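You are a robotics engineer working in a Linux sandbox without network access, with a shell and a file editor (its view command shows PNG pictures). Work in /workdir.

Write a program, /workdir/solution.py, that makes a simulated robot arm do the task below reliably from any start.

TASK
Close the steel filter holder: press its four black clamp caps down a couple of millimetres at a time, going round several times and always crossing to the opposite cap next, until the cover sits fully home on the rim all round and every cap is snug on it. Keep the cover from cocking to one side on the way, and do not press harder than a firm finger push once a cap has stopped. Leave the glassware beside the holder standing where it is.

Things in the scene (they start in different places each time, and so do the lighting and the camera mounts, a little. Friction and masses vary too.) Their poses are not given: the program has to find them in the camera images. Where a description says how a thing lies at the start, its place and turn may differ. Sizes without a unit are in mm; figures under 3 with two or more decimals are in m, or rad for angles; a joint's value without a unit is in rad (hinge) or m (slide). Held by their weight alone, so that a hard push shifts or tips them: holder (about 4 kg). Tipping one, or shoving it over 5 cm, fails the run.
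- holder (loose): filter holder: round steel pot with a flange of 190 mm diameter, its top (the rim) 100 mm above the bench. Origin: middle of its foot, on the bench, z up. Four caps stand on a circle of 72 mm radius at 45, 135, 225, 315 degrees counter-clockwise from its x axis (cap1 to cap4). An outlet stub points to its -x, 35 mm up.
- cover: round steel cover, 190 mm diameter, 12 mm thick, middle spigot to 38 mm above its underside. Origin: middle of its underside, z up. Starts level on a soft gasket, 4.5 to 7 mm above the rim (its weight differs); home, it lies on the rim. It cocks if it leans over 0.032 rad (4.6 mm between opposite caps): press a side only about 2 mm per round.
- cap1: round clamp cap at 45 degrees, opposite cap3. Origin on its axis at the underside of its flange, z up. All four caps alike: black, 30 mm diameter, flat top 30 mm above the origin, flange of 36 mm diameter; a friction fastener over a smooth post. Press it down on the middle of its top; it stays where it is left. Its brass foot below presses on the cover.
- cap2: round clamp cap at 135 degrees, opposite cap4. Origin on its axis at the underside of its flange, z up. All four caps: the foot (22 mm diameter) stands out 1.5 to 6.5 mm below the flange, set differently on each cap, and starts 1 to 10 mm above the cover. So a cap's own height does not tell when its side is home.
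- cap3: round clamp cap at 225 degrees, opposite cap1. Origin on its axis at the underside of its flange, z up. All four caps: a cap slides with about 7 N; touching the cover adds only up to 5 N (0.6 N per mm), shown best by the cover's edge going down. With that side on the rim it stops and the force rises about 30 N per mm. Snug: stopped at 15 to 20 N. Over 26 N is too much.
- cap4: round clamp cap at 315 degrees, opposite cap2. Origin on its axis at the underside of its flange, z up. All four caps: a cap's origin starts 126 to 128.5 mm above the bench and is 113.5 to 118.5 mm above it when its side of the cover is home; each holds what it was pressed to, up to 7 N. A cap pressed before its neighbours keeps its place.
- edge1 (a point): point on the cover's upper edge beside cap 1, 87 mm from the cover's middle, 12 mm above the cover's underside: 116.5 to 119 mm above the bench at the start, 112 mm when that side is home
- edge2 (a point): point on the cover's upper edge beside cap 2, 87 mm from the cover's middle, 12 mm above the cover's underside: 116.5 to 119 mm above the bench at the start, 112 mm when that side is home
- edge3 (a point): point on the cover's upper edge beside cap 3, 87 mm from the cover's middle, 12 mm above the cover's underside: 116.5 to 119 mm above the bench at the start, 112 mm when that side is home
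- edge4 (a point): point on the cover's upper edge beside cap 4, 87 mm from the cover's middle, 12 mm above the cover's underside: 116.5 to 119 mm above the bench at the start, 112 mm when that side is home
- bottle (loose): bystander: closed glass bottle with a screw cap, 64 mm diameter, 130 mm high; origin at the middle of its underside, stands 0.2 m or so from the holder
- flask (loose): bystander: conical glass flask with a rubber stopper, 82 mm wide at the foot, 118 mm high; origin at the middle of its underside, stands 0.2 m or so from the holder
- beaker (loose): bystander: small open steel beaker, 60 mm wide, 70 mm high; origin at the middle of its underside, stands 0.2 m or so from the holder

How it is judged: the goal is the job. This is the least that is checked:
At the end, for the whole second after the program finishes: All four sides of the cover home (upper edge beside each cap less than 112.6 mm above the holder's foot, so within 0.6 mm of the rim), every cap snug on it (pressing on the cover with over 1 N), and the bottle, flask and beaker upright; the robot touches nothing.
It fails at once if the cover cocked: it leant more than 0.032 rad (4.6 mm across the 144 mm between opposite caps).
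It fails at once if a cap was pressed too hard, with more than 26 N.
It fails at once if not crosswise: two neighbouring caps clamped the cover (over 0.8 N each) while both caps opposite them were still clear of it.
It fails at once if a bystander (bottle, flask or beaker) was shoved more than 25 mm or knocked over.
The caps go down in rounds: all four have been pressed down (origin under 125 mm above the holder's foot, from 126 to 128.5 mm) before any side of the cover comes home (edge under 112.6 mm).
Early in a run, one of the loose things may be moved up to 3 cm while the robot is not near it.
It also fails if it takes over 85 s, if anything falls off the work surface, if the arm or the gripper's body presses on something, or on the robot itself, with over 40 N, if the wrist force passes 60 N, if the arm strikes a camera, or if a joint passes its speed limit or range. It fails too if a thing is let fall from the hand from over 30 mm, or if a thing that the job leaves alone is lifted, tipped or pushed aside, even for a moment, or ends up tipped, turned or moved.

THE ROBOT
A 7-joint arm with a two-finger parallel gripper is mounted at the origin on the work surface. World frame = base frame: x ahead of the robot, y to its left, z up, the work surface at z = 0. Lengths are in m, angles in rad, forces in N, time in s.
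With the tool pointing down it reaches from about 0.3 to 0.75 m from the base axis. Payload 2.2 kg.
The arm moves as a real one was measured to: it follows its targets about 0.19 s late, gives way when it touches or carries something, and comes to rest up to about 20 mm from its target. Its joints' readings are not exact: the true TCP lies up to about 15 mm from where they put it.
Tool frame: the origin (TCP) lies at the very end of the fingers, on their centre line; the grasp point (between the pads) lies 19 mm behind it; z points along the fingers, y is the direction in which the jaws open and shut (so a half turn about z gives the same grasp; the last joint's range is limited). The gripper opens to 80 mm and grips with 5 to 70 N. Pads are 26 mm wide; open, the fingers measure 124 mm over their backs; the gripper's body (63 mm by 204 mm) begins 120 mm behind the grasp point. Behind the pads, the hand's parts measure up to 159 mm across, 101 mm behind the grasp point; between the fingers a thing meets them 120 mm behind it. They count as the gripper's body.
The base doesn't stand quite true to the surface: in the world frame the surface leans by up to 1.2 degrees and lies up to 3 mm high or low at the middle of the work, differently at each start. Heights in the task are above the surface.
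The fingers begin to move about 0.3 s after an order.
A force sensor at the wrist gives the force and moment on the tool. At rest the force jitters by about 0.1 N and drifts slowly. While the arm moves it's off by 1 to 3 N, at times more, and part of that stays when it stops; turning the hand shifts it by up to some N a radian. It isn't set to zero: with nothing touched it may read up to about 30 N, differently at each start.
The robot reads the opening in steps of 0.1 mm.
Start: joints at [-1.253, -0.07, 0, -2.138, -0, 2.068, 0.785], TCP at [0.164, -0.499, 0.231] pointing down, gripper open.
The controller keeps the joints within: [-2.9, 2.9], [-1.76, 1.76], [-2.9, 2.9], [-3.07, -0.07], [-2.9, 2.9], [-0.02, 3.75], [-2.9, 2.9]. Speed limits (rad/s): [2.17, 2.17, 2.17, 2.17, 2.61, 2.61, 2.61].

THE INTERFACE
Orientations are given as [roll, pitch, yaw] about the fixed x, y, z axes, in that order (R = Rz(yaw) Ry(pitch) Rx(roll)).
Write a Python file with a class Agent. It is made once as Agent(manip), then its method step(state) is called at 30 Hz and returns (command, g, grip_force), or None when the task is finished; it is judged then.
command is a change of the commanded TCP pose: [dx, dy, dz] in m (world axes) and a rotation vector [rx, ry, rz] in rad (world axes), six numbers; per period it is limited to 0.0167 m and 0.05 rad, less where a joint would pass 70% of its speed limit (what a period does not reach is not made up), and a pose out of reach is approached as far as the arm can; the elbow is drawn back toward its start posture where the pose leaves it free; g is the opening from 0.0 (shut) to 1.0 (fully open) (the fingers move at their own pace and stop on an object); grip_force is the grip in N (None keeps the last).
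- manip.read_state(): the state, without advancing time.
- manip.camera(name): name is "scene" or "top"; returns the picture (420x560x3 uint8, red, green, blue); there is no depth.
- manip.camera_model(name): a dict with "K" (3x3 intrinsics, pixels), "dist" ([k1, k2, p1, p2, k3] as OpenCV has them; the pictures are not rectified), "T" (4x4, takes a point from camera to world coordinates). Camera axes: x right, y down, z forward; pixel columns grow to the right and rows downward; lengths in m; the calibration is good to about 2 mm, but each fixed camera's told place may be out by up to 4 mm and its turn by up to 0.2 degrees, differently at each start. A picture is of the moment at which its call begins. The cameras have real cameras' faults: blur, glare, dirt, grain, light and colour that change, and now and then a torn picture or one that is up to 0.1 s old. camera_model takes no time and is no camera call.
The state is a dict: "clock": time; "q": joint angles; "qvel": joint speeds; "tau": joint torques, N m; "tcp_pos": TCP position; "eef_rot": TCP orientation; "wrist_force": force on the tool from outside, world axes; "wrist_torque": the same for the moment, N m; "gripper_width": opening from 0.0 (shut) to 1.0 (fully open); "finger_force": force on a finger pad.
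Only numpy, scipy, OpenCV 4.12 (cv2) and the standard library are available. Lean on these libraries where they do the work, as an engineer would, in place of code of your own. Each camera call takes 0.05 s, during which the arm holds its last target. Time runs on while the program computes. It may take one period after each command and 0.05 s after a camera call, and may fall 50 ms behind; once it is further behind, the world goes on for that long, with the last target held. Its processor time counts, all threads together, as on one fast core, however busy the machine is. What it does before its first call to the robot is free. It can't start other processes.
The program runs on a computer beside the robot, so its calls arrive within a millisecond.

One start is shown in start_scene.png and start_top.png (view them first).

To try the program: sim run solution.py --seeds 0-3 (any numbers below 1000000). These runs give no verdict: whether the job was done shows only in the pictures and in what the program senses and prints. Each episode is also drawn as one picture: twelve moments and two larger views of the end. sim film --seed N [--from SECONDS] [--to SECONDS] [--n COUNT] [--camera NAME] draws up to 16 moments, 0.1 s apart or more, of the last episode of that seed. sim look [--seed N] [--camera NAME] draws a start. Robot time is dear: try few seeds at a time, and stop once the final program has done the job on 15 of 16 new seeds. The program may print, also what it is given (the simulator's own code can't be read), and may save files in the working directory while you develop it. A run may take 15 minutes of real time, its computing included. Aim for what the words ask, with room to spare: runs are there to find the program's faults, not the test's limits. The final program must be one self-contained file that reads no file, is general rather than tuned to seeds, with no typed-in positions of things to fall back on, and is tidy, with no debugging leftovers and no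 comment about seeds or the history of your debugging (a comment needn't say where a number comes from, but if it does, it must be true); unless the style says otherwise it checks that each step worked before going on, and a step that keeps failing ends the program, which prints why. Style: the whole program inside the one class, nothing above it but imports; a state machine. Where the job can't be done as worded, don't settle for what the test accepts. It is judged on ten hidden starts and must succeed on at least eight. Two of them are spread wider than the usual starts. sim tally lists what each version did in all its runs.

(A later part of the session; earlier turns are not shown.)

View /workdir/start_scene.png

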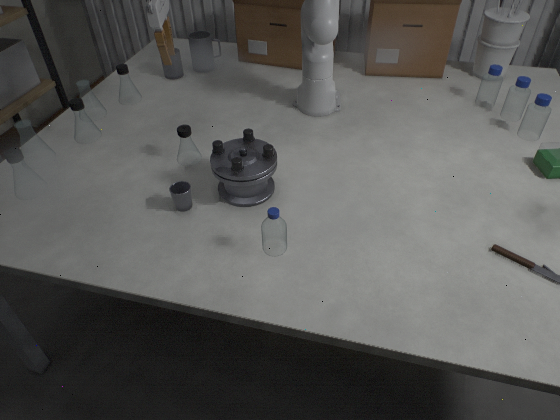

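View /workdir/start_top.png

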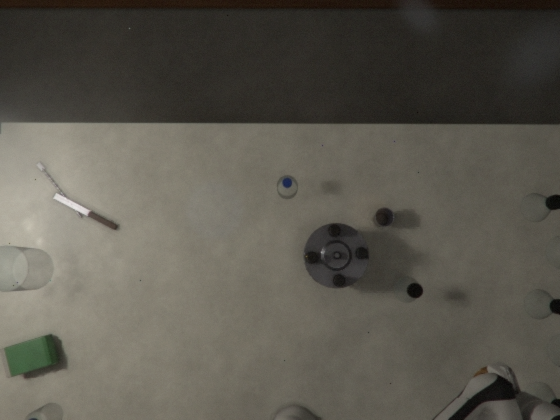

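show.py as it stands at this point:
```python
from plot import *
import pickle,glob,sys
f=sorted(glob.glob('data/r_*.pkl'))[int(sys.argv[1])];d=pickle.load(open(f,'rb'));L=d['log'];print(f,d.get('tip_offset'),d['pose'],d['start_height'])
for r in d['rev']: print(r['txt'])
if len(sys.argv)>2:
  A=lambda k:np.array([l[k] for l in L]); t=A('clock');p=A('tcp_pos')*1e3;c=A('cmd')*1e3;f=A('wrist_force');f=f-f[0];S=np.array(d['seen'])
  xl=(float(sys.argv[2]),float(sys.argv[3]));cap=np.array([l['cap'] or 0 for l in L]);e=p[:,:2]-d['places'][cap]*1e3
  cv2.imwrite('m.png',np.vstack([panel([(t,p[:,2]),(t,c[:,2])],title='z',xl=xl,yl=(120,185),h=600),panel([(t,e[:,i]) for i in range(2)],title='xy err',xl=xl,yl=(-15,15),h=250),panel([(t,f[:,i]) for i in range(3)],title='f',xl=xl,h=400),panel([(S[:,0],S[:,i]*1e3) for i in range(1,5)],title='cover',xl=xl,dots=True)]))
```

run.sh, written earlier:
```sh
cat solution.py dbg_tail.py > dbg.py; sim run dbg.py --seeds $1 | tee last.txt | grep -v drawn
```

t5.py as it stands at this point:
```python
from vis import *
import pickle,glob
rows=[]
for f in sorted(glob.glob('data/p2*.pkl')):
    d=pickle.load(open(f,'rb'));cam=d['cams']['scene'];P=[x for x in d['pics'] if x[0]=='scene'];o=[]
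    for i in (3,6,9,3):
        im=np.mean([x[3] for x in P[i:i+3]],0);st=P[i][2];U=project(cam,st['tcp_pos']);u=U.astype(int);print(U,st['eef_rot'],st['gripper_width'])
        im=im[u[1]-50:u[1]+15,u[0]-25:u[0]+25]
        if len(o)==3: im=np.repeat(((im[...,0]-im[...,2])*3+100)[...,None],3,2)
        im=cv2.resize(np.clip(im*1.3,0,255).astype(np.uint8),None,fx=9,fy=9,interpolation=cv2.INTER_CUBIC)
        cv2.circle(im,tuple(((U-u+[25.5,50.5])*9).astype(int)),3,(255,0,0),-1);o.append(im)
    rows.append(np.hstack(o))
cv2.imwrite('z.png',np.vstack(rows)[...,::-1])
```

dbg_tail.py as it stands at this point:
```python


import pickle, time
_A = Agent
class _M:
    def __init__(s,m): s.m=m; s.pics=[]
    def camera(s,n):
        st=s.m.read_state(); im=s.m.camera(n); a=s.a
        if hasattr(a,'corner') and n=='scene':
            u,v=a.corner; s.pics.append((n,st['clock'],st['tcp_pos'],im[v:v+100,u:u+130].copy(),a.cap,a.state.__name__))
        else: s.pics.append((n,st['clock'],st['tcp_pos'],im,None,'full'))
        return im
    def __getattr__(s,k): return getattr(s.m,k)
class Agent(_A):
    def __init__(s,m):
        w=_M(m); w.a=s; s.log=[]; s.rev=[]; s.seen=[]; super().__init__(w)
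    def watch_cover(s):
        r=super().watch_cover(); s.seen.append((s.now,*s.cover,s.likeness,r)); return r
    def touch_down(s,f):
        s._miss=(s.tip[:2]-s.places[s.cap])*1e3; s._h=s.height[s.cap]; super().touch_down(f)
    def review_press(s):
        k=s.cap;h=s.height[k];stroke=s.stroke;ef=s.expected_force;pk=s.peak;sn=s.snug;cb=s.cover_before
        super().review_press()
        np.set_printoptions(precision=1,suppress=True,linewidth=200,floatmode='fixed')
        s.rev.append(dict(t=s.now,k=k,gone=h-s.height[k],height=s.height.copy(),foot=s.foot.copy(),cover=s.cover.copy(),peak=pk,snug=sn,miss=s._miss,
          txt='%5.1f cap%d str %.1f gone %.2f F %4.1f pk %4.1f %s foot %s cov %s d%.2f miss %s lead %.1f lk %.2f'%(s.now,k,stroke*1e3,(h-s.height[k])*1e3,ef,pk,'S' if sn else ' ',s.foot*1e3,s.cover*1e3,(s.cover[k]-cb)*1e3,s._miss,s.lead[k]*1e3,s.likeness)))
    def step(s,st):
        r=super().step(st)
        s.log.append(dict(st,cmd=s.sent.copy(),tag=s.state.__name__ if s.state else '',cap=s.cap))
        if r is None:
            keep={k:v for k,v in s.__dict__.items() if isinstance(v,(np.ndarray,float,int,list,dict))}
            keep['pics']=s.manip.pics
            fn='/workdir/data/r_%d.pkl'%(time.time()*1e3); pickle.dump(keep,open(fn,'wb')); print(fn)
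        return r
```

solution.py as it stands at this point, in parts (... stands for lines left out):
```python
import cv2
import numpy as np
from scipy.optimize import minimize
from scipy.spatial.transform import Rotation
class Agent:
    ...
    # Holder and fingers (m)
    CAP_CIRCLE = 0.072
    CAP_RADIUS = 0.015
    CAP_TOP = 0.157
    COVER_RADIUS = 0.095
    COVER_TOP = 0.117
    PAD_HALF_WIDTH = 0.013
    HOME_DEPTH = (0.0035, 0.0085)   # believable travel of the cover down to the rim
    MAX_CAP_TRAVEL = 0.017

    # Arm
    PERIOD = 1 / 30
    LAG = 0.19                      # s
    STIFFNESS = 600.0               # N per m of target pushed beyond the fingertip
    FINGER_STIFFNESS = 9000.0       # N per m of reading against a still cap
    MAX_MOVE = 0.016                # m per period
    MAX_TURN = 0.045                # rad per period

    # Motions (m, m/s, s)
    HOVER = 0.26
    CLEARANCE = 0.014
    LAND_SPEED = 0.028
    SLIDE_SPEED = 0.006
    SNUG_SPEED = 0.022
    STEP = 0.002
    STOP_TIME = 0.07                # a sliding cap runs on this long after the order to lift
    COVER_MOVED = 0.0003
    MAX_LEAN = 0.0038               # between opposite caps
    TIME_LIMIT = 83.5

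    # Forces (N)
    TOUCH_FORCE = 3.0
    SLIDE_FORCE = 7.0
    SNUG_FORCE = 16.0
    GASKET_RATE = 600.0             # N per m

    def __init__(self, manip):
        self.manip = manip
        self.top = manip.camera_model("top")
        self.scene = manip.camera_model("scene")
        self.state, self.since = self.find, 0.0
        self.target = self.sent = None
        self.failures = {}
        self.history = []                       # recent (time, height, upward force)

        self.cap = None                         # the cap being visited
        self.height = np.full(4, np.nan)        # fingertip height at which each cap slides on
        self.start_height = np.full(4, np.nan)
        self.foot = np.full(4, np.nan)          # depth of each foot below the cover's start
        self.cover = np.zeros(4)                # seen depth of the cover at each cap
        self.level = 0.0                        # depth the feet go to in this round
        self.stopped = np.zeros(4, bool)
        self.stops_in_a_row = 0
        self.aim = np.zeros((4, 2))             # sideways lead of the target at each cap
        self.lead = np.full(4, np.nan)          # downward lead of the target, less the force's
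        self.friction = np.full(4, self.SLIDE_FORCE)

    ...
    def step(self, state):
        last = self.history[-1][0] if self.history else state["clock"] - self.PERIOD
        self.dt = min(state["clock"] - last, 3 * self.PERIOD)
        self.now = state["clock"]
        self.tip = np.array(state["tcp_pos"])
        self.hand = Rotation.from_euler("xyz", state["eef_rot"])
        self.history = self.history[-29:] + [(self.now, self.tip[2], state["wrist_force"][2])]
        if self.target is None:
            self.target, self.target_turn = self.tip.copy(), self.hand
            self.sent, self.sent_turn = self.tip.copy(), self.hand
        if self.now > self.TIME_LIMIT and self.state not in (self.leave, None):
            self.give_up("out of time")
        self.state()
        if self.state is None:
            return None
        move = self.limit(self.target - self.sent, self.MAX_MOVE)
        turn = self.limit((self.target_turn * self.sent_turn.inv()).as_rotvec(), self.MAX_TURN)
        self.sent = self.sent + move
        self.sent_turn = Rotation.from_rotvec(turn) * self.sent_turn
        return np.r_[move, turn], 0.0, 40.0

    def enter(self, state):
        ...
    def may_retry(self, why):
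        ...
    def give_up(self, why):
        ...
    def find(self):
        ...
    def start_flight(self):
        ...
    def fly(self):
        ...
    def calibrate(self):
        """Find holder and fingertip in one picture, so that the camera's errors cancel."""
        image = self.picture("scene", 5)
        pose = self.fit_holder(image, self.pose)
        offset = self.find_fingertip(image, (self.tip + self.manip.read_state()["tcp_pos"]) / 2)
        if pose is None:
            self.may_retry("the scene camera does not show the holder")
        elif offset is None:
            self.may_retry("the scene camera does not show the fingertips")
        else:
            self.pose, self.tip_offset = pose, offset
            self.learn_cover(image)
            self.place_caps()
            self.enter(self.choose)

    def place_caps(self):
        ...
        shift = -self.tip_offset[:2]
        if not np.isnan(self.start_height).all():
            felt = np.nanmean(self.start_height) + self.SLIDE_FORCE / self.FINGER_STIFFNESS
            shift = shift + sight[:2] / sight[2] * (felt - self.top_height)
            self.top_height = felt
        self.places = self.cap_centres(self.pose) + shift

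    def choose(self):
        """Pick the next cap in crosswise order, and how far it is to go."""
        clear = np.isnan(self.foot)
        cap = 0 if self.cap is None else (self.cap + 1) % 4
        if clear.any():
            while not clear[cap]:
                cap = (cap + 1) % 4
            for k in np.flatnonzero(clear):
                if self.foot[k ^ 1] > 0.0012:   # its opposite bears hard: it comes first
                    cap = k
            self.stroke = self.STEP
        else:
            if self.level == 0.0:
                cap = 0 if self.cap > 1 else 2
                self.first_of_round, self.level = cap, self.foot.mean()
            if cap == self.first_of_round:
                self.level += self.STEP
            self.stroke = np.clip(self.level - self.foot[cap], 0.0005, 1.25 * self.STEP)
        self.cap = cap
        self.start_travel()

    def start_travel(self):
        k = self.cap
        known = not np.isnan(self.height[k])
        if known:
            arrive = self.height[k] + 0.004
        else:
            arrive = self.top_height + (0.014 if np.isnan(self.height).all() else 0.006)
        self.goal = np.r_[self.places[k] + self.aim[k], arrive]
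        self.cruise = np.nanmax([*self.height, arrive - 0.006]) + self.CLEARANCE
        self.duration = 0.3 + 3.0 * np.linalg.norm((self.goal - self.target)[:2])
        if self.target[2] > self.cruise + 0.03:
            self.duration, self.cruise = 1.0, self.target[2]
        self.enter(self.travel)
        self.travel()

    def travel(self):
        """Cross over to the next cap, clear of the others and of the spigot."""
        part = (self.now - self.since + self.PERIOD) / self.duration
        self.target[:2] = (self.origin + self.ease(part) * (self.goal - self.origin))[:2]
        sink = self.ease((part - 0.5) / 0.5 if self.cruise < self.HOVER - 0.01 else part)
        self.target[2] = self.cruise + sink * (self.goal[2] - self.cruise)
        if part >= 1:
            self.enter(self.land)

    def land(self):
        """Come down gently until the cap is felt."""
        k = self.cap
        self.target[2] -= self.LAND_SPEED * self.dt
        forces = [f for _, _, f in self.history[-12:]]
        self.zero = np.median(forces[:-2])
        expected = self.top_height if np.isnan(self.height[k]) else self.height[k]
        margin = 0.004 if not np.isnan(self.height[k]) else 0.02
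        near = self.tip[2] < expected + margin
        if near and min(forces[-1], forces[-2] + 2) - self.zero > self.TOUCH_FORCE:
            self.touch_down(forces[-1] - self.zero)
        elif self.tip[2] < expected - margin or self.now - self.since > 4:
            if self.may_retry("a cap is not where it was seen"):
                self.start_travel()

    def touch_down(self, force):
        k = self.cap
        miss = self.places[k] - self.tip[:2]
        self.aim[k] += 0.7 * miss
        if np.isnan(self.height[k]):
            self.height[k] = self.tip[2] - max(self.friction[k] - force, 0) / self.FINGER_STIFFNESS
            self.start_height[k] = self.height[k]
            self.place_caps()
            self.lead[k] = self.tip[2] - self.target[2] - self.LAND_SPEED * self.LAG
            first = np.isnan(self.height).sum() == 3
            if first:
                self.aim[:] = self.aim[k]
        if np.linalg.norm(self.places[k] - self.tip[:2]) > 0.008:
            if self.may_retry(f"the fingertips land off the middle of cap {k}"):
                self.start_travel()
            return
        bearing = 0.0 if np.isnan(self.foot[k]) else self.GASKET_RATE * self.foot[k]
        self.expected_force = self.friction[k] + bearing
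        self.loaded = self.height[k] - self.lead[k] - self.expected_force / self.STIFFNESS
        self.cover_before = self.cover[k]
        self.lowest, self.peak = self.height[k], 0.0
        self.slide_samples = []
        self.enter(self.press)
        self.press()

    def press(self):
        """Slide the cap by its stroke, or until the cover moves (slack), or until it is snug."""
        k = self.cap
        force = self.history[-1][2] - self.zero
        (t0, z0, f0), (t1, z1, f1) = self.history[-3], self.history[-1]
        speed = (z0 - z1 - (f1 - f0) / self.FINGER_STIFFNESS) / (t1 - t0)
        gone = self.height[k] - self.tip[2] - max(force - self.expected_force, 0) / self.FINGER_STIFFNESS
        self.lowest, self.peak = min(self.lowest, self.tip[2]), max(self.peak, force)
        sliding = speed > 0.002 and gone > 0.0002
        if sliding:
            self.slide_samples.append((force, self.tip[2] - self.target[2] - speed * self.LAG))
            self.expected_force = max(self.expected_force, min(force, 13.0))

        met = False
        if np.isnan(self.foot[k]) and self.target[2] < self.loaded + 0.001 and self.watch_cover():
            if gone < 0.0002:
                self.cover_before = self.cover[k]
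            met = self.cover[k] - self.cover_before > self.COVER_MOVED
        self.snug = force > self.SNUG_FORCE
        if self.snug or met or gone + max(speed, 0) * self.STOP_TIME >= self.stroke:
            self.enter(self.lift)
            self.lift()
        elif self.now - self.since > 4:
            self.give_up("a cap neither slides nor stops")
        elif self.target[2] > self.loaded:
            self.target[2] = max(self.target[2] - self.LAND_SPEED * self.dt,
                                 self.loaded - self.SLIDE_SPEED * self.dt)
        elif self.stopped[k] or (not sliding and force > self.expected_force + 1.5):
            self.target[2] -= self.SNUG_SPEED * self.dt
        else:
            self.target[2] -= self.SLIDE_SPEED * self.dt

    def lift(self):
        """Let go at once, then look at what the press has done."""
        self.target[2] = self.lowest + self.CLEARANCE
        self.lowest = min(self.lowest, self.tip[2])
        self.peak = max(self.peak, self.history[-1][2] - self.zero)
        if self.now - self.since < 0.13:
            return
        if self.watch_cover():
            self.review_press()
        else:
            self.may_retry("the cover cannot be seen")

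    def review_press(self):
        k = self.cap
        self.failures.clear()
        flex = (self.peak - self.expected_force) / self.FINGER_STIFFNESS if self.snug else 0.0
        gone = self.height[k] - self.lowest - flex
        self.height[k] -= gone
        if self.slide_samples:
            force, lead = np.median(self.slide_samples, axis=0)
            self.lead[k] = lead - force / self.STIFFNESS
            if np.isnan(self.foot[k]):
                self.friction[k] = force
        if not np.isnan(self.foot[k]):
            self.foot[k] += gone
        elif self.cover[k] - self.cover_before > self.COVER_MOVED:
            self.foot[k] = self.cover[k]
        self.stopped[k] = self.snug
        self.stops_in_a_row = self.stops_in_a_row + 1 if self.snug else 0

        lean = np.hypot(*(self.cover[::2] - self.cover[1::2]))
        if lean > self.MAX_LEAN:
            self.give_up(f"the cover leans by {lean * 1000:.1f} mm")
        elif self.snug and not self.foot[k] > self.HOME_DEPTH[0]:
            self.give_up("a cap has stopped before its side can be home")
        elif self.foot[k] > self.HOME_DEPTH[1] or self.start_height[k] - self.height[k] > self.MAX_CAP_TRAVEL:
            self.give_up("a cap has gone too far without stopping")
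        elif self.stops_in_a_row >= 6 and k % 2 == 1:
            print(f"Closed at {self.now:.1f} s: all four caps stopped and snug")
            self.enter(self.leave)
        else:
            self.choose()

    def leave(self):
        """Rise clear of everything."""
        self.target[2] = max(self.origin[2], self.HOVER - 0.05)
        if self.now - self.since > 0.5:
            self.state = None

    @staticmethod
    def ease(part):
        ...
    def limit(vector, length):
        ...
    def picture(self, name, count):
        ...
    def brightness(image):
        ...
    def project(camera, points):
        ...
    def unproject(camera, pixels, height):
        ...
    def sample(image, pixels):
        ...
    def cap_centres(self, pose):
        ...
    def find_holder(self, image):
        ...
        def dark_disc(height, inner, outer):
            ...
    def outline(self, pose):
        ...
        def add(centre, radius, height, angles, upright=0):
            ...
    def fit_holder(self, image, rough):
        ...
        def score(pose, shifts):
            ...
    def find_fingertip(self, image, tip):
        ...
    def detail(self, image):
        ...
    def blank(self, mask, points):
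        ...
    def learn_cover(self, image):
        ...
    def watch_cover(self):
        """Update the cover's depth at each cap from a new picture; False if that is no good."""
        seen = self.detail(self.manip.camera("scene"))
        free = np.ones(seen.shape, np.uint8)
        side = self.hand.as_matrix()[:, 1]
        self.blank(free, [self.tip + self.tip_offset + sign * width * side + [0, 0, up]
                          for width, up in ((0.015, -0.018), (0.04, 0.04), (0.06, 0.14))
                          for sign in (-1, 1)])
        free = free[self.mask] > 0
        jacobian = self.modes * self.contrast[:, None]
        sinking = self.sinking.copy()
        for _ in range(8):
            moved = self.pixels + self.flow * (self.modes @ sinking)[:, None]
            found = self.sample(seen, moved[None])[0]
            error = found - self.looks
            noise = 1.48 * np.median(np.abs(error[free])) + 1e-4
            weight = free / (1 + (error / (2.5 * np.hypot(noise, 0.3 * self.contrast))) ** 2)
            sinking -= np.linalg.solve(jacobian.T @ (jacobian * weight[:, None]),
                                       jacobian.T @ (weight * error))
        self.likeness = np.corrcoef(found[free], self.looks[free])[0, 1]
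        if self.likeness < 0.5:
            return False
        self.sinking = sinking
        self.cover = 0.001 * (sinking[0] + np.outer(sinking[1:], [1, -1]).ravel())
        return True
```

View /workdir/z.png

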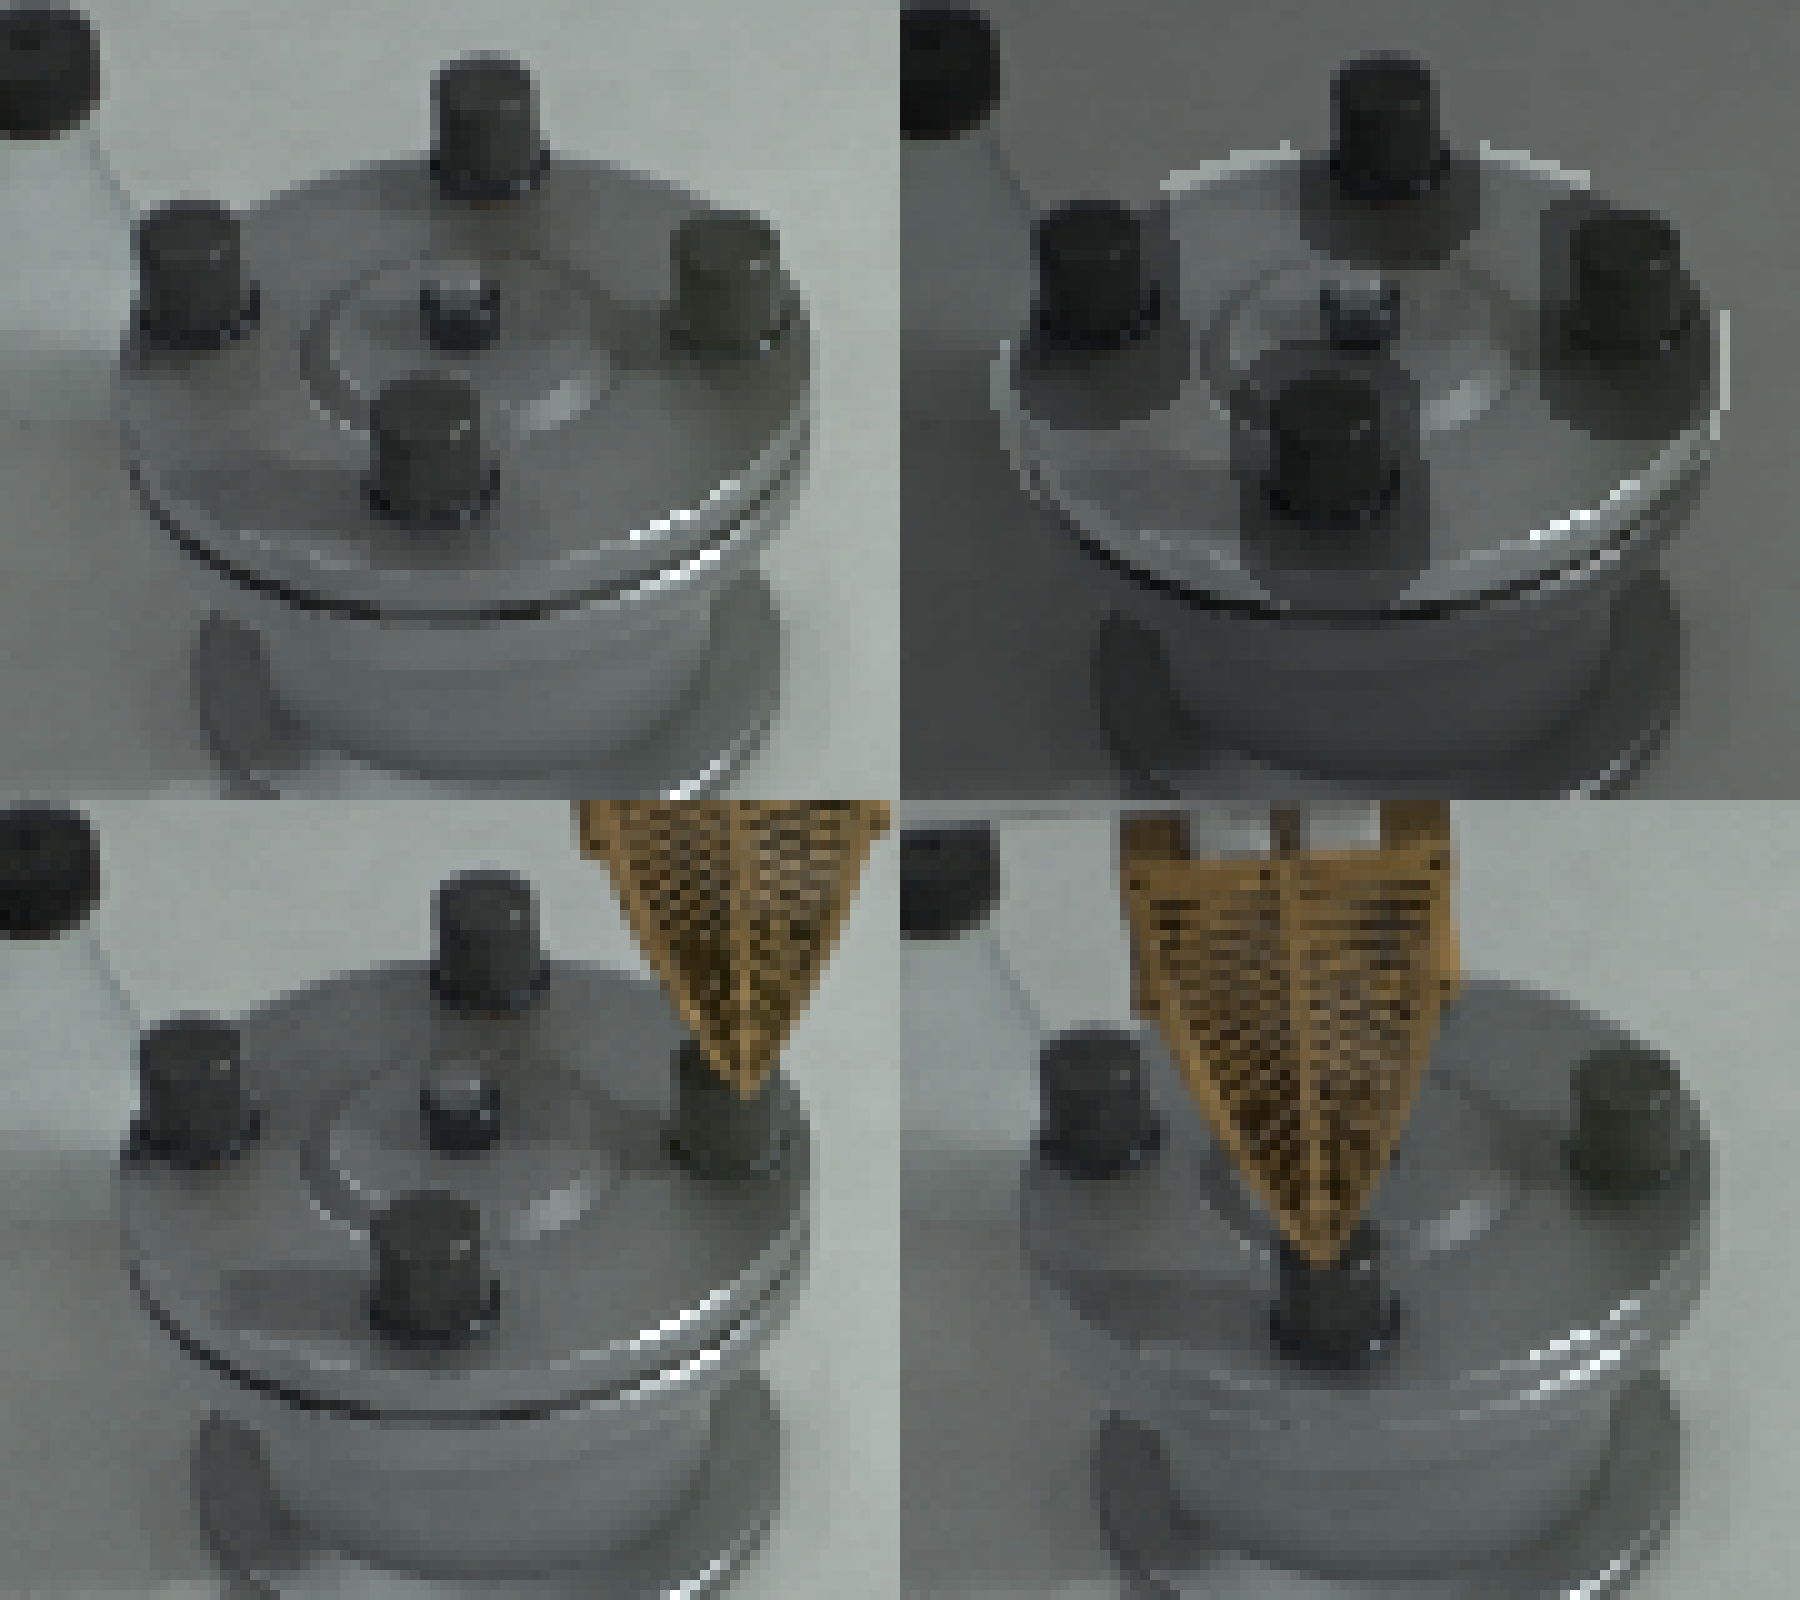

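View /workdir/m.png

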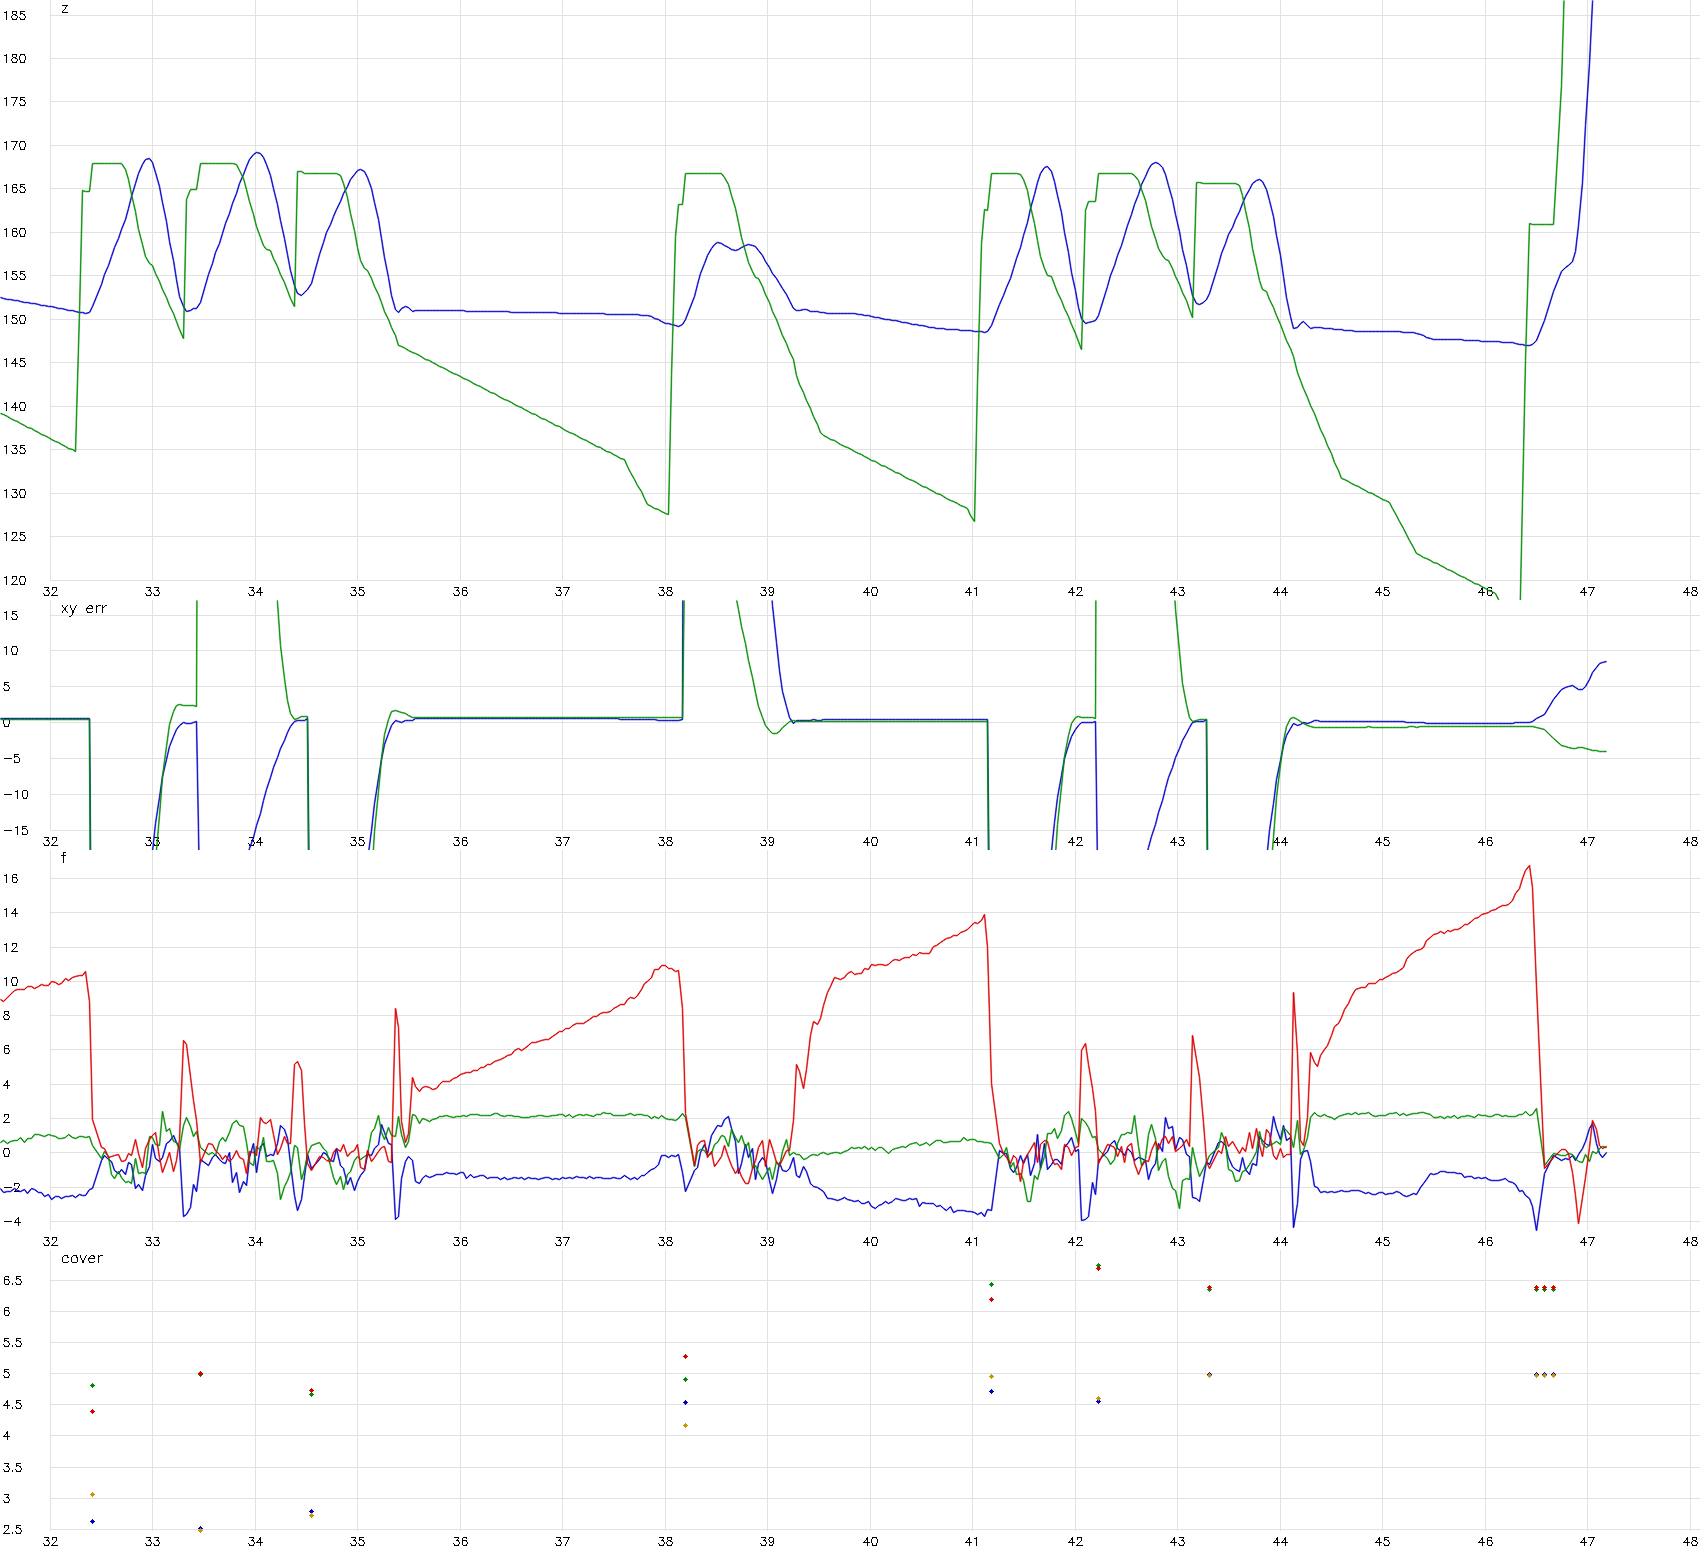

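```bash
cd /workdir; python3 - <<'E'
import pickle,glob,numpy as np
for f in sorted(glob.glob('data/p2*.pkl')):
    L=pickle.load(open(f,'rb'))['log'];print([np.round((L[i]['tcp_pos']-L[i]['cmd'])*1e3,1) for i in (76,125,-1)])
s=open('solution.py').read()
a=s.index("    def choose(self):"); b=s.index("    def leave(self):")
s=s[:a]+'''    def choose(self):
        """Pick the next cap in crosswise order, and how far it is to go."""
        clear = np.isnan(self.foot)
        cap = 0 if self.cap is None else (self.cap + 1) % 4
        if clear.any():
            while not clear[cap]:
                cap = (cap + 1) % 4
            for k in np.flatnonzero(clear):
                if self.foot[k ^ 1] > self.CLAMPING_DEPTH:
                    cap = k                     # answer a clamping cap before any neighbour
            self.stroke = self.STEP
        else:
            if self.first_of_round is None:     # begin across from the deepest foot
                cap = self.first_of_round = int(self.foot.argmax()) ^ 1
                self.level = min(self.foot.mean(), self.foot.min() + 0.0004)
            else:
                cap = self.cap ^ 1 if self.cap % 2 == self.first_of_round % 2 else self.cap ^ 3
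            if cap == self.first_of_round:
                self.level += self.STEP
            self.stroke = np.clip(self.level - self.foot[cap], 0.0005, self.MAX_STROKE)
            if self.stopped.any():              # the rim now keeps the rest from going too far
                self.stroke = self.MAX_STROKE
        self.cap = cap
        self.start_travel()

    def start_travel(self):
        k = self.cap
        self.doubt = 0.003                      # how far the cap's top may be from its height
        self.expected_height = self.height[k]
        if np.isnan(self.height[k]):
            self.doubt = 0.018 if np.isnan(self.height).all() else 0.008
            self.expected_height = self.top_height
        self.goal = np.r_[self.places[k] + self.aim[k],
                          self.expected_height + self.doubt + self.CLEARANCE - self.sag]
        self.duration = 0.3 + 3.0 * np.linalg.norm(self.goal - self.target)
        self.target[2] = max(self.target[2], self.tip[2] + self.CLEARANCE - self.sag)
        self.enter(self.travel)
        self.travel()

    def travel(self):
        """Cross over to the next cap."""
        part = (self.now - self.since + self.PERIOD) / self.duration
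        self.target = self.origin + self.ease(part) * (self.goal - self.origin)
        if part >= 1:
            self.enter(self.land)

    def land(self):
        """Come down gently, steering for the cap's middle, until the cap is felt."""
        elapsed = self.now - self.since
        self.target[2] -= self.LAND_SPEED * self.dt
        if elapsed > 0.3:
            self.target[:2] += 1.5 * self.dt * (self.places[self.cap] - self.tip[:2])
        forces = self.history[-15:, 2]
        self.zero = np.median(forces[:-2])
        above = self.tip[2] - self.expected_height
        if above < self.doubt and forces[-1] - self.zero > self.TOUCH_FORCE and (
                self.doubt < 0.005 or forces[-2] - self.zero > self.TOUCH_FORCE / 2):
            self.touch_down(forces[-1] - self.zero)
        elif above < -self.doubt - 0.003 or forces[-2:].min() - self.zero > 12 or elapsed > 4:
            if self.may_retry("a cap is not where it was seen"):
                self.start_travel()

    def touch_down(self, force):
        k = self.cap
        self.aim[k] = self.target[:2] - self.places[k] + 0.5 * (self.places[k] - self.tip[:2])
        if np.isnan(self.height).all():
            self.aim[:] = self.aim[k]
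        if np.isnan(self.height[k]):
            self.height[k] = self.tip[2] - max(self.friction[k] - force, 0) / self.FINGER_STIFFNESS
            self.start_height[k] = self.height[k]
            self.place_caps()
        if np.linalg.norm(self.places[k] - self.tip[:2]) > self.MAX_MISS:
            if self.may_retry("the fingertips keep landing off the middle of a cap"):
                self.start_travel()
            return
        pairs = self.foot[::2] + self.foot[1::2]
        self.bearing = pairs[k // 2] > pairs[1 - k // 2] - 0.001
        self.slide_force = self.friction[k] + (self.GASKET_RATE * self.foot[k] if self.bearing else 0)
        self.slide_forces = []
        self.cover_before = self.cover[k]
        self.lowest, self.peak = self.height[k], 0.0
        self.enter(self.press)
        self.press()

    def press(self):
        """Slide the cap by its stroke, or until the cover moves (slack), or until it is snug."""
        k, elapsed = self.cap, self.now - self.since
        times, heights, forces, targets = self.history.T
        force = forces[-2:].mean() - self.zero if elapsed > 0 else forces[-1] - self.zero
        unflexed = heights + (forces - self.zero - self.slide_force) / self.FINGER_STIFFNESS
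        speed = (np.interp(self.now - 0.1, times, unflexed) - unflexed[-1]) / 0.1 if elapsed > 0.15 else 0
        gone = self.height[k] - unflexed[-1]
        pending = np.interp(self.now - self.DELAY, times, targets) - self.target[2]
        self.lowest, self.peak = min(self.lowest, self.tip[2]), max(self.peak, force)
        sliding = speed > 0.002 and gone > 0.0002
        if sliding and force < self.friction[k] + 6:
            self.slide_forces.append(force)
        excess = force - (self.slide_forces[-1] if self.slide_forces else self.slide_force)

        slack, met = np.isnan(self.foot[k]), False
        if slack and (elapsed == 0 or gone > 0.0001) and self.watch_cover():
            if elapsed == 0:
                self.cover_before = self.cover[k]
            met = self.cover[k] - self.cover_before > self.COVER_MOVED
        self.snug = force > 13 and force + self.STIFFNESS * pending > self.SNUG_FORCE
        run_on = max(speed, 0) * self.DELAY if excess < 1.5 else -0.0005
        if self.snug or met or gone + run_on >= self.stroke:
            self.enter(self.lift)
            self.lift()
        elif elapsed > 4:
            self.give_up("a cap neither slides nor stops")
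        else:
            rate = self.SLACK_SPEED if slack else self.SLIDE_SPEED * (2 if self.bearing else 1)
            if self.stopped[k]:
                rate = self.SNUG_SPEED
            elif not self.slide_forces:         # still loading: make up the missing force
                wanted = rate * self.DELAY - excess / self.STIFFNESS
                rate = max(rate, (wanted - pending) / 0.08)
            if not sliding and elapsed > 0.15:
                rate += 0.008 * max(excess - 0.3, 0)
            self.target[2] -= min(rate, self.SNUG_SPEED) * self.dt

    def lift(self):
        """Let go at once, then look at what the press has done."""
        self.lowest = min(self.lowest, self.tip[2])
        self.peak = max(self.peak, self.history[-1, 2] - self.zero)
        self.target[2] = self.height[self.cap] + self.CLEARANCE - self.sag
        if self.now - self.since < self.DELAY + 0.02:
            return
        if self.watch_cover():
            self.review_press()
        else:
            self.may_retry("the cover cannot be seen")

    def review_press(self):
        k = self.cap
        self.failures.clear()
        gone = self.height[k] - self.lowest - (self.peak - self.friction[k]) / self.FINGER_STIFFNESS
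        self.height[k] -= gone
        if not np.isnan(self.foot[k]):
            self.foot[k] += gone
        elif self.cover[k] - self.cover_before > self.COVER_MOVED:
            self.foot[k] = self.cover[k]
        elif self.slide_forces:
            self.friction[k] = np.median(self.slide_forces)
        self.stopped[k] = self.snug
        self.stops_in_a_row = self.stops_in_a_row + 1 if self.snug else 0

        lean = np.hypot(*(self.cover[::2] - self.cover[1::2]))
        if lean > self.MAX_LEAN:
            self.give_up(f"the cover leans by {lean * 1000:.1f} mm")
        elif self.snug and not self.foot[k] > self.HOME_DEPTH[0]:
            self.give_up("a cap has stopped before its side can be home")
        elif self.foot[k] > self.HOME_DEPTH[1] or self.start_height[k] - self.height[k] > self.MAX_CAP_TRAVEL:
            self.give_up("a cap has gone too far without stopping")
        elif self.stops_in_a_row >= 10 and k % 2 != self.first_of_round % 2:
            print(f"Closed at {self.now:.1f} s: all four caps stopped and snug")
            self.enter(self.leave)
        else:
            self.choose()

'''+s[b:]
def rep(a,b):
    global s
    assert a in s,a
    s=s.replace(a,b)
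rep("self.history[-1][0] if self.history else","self.history[-1, 0] if len(self.history) else")
a=s.index("        self.history = self.history[-29:]"); b=s.index("        if self.now > self.TIME_LIMIT")
s=s[:a]+'''        if self.target is None:
            self.target, self.target_turn = self.tip.copy(), self.hand
            self.sent, self.sent_turn = self.tip.copy(), self.hand
        self.history = np.vstack([self.history[-29:],
                                  [self.now, self.tip[2], state["wrist_force"][2], self.sent[2]]])
'''+s[b:]
rep("self.history = []                       # recent (time, height, upward force)","self.history = np.empty((0, 4))         # recent time, height, upward force, target height")
rep("        self.lead = np.full(4, np.nan)          # downward lead of the target, less the force's\n","")
rep("        self.stopped = np","        self.first_of_round = None\n        self.stopped = np")
rep("    LAG = 0.19                      # s\n","    DELAY = 0.17                    # s from an order to its effect\n")
rep("""    CLEARANCE = 0.014
    LAND_SPEED = 0.028
    SLIDE_SPEED = 0.006
    SNUG_SPEED = 0.022
    STEP = 0.002
    STOP_TIME = 0.07                # a sliding cap runs on this long after the order to lift
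    COVER_MOVED = 0.0003
""","""    CLEARANCE = 0.009
    LAND_SPEED = 0.025
    SLACK_SPEED = 0.0055
    SLIDE_SPEED = 0.007
    SNUG_SPEED = 0.032
    STEP = 0.002
    MAX_STROKE = 0.0024
    MAX_MISS = 0.007
    COVER_MOVED = 0.00025
    CLAMPING_DEPTH = 0.0013
""")
rep("SNUG_FORCE = 16.0","SNUG_FORCE = 17.5");rep("SLIDE_FORCE = 7.0","SLIDE_FORCE = 6.7");rep("TOUCH_FORCE = 3.0","TOUCH_FORCE = 2.5")
rep("            self.learn_cover(image)\n","            self.sag = self.tip[2] - self.target[2]\n            self.aim[:] = (self.target - self.tip)[:2]\n            self.learn_cover(image)\n")
rep("self.likeness < 0.5","self.likeness < 0.2")
rep("(0.0035, 0.0085)","(0.003, 0.009)")
open('solution.py','w').write(s)
s=open('dbg_tail.py').read()
rep("s.expected_force","np.median(s.slide_forces or [0])");rep("s.lead[k]*1e3","s.sag*1e3");rep("lead %","sag %")
open('dbg_tail.py','w').write(s)
E
bash run.sh 4; python3 show.py -1 3 23
```

View /workdir/m.png

```text
[array([-1.1, -0.6, -4. ]), array([-2.1, -2.6, -4.6]), array([-2.6, -2.2, -4.2])]
[array([-11.2, -12.3,  -5. ]), array([-11.9, -16.5,  -6. ]), array([-11.9, -15.9,  -5.6])]
seed 4: ran (85.35 s, 0.07 s of it while the program computed)
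  peaks (forces smoothed over 0.04 s; joint_speed as a share of its limit): {'wrist_N': 16.76, 'joint_speed': 0.46}
  printed:
    Stopped at 83.5 s: out of time
    /workdir/data/r_1799222671041.pkl
1 run
data/r_1799222671041.pkl [-1.69813352e-03  4.70198211e-03 -4.27413598e-05] [ 0.56422461 -0.06485548  0.19948865] [0.16436419 0.16721741 0.16497502 0.16601446]
  7.7 cap0 str 2.0 gone 1.98 F  6.8 pk  6.9   foot [nan nan nan nan] cov [-0.1 -0.0 -0.0 -0.1] d0.03 miss [ 4.7 -1.5] sag -3.9 lk 0.98
 10.5 cap1 str 2.0 gone 1.92 F  6.1 pk  6.3   foot [nan nan nan nan] cov [-0.0  0.1 -0.0  0.0] d0.03 miss [ 2.7 -1.1] sag -3.9 lk 0.98
 13.5 cap2 str 2.0 gone 1.91 F  6.5 pk  6.8   foot [nan nan nan nan] cov [-0.1  0.0  0.0 -0.0] d0.01 miss [ 1.3 -1.2] sag -3.9 lk 0.97
 16.6 cap3 str 2.0 gone 1.93 F  6.6 pk  6.8   foot [nan nan nan nan] cov [0.1 0.0 0.0 0.1] d0.07 miss [2.5 0.1] sag -3.9 lk 0.98
 18.9 cap0 str 2.0 gone 1.65 F  6.2 pk  6.3   foot [nan nan nan nan] cov [-0.1  0.0  0.1 -0.1] d-0.04 miss [-0.8  2.9] sag -3.9 lk 0.97
 21.9 cap1 str 2.0 gone 1.99 F  6.4 pk  6.5   foot [nan nan nan nan] cov [-0.0  0.0  0.0  0.0] d-0.03 miss [-1.1  3.6] sag -3.9 lk 0.97
 24.6 cap2 str 2.0 gone 1.49 F  6.2 pk  6.6   foot [nan nan 0.9 nan] cov [ 0.2  0.4  0.9 -0.3] d0.77 miss [-2.9  0.9] sag -3.9 lk 0.94
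 27.3 cap3 str 2.0 gone 1.97 F  6.2 pk  6.4   foot [nan nan 0.9 nan] cov [ 0.3  0.3  0.7 -0.1] d-0.00 miss [-3.4  1.2] sag -3.9 lk 0.96
 29.9 cap0 str 2.0 gone 0.65 F  0.0 pk  6.1   foot [nan nan 0.9 nan] cov [ 0.4 -0.0  0.8 -0.4] d0.15 miss [-0.4 -0.5] sag -3.9 lk 0.94
 32.7 cap1 str 2.0 gone 1.83 F  6.0 pk  6.1   foot [nan nan 0.9 nan] cov [0.6 0.4 0.9 0.1] d0.20 miss [-1.3 -2.1] sag -3.9 lk 0.94
 35.5 cap3 str 2.0 gone 2.05 F  6.2 pk  6.3   foot [nan nan 0.9 nan] cov [0.6 0.4 0.8 0.2] d-0.12 miss [2.3 1.6] sag -3.9 lk 0.95
 38.4 cap0 str 2.0 gone 0.66 F  0.0 pk  7.1   foot [0.9 nan 0.9 nan] cov [0.9 0.3 0.9 0.2] d0.38 miss [-0.8 -0.0] sag -3.9 lk 0.91
 41.1 cap1 str 2.0 gone 0.69 F  7.1 pk  7.4   foot [0.9 1.1 0.9 nan] cov [1.0 1.1 1.3 0.8] d0.67 miss [-0.8  1.7] sag -3.9 lk 0.94
 44.1 cap3 str 2.0 gone 2.14 F  6.1 pk  6.3   foot [0.9 1.1 0.9 nan] cov [1.1 1.1 1.1 1.0] d0.02 miss [-1.7 -0.5] sag -3.9 lk 0.94
 46.5 cap3 str 2.0 gone 0.80 F  0.0 pk  7.1   foot [0.9 1.1 0.9 1.6] cov [1.2 1.1 0.7 1.6] d0.55 miss [0.2 0.6] sag -3.9 lk 0.93
 48.8 cap2 str 2.2 gone 1.68 F  7.8 pk  8.8   foot [0.9 1.1 2.6 1.6] cov [1.6 2.3 2.8 1.2] d2.07 miss [ 1.2 -0.4] sag -3.9 lk 0.91
 51.3 cap3 str 1.6 gone 1.25 F  7.7 pk  8.4   foot [0.9 1.1 2.6 2.8] cov [2.4 2.7 2.5 2.6] d1.49 miss [-5.6 -0.1] sag -3.9 lk 0.94
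 54.1 cap0 str 2.3 gone 1.63 F  6.6 pk  7.4   foot [2.5 1.1 2.6 2.8] cov [2.8 2.4 2.6 2.6] d0.39 miss [-0.6 -0.5] sag -3.9 lk 0.92
 57.4 cap1 str 2.0 gone 2.52 F  6.3 pk  9.8   foot [2.5 3.6 2.6 2.8] cov [2.6 3.6 3.2 3.0] d1.18 miss [-1.2 -0.8] sag -3.9 lk 0.94
 59.9 cap2 str 2.4 gone 2.04 F  7.6 pk 10.1   foot [2.5 3.6 4.7 2.8] cov [2.7 4.4 5.1 2.0] d1.86 miss [-5.2 -1.2] sag -3.9 lk 0.91
 62.6 cap3 str 2.3 gone 1.85 F  9.9 pk 10.9   foot [2.5 3.6 4.7 4.7] cov [4.0 4.5 4.1 4.5] d2.47 miss [0.8 0.4] sag -3.9 lk 0.90
 65.6 cap0 str 2.4 gone 2.30 F  6.1 pk  7.4   foot [4.8 3.6 4.7 4.7] cov [4.7 3.9 4.4 4.2] d0.64 miss [-1.0 -0.1] sag -3.9 lk 0.84
 67.9 cap1 str 1.5 gone 0.93 F  8.1 pk  9.0   foot [4.8 4.6 4.7 4.7] cov [4.6 4.5 4.5 4.6] d0.55 miss [-0.8  0.9] sag -3.9 lk 0.88
 70.5 cap2 str 2.4 gone 1.73 F 10.7 pk 12.5   foot [4.8 4.6 6.4 4.7] cov [4.8 5.9 6.8 3.9] d2.38 miss [ 0.7 -0.4] sag -3.9 lk 0.88
 73.3 cap3 str 2.4 gone 1.49 F 11.3 pk 13.4   foot [4.8 4.6 6.4 6.1] cov [5.9 6.1 6.0 6.0] d2.13 miss [-1.4  1.0] sag -3.9 lk 0.89
 76.9 cap0 str 2.3 gone 1.47 F  6.6 pk 15.9 S foot [6.3 4.6 6.4 6.1] cov [6.1 5.8 6.3 5.6] d0.25 miss [-0.5 -0.2] sag -3.9 lk 0.85
 80.3 cap1 str 2.4 gone 2.03 F  6.4 pk 16.1 S foot [6.3 6.6 6.4 6.1] cov [6.0 6.3 6.3 6.1] d0.53 miss [-1.1 -0.3] sag -3.9 lk 0.89
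 83.1 cap2 str 2.4 gone 0.43 F  0.0 pk 16.1 S foot [6.3 6.6 6.8 6.1] cov [5.8 6.7 6.9 5.6] d0.66 miss [-1.5 -0.6] sag -3.9 lk 0.88
```

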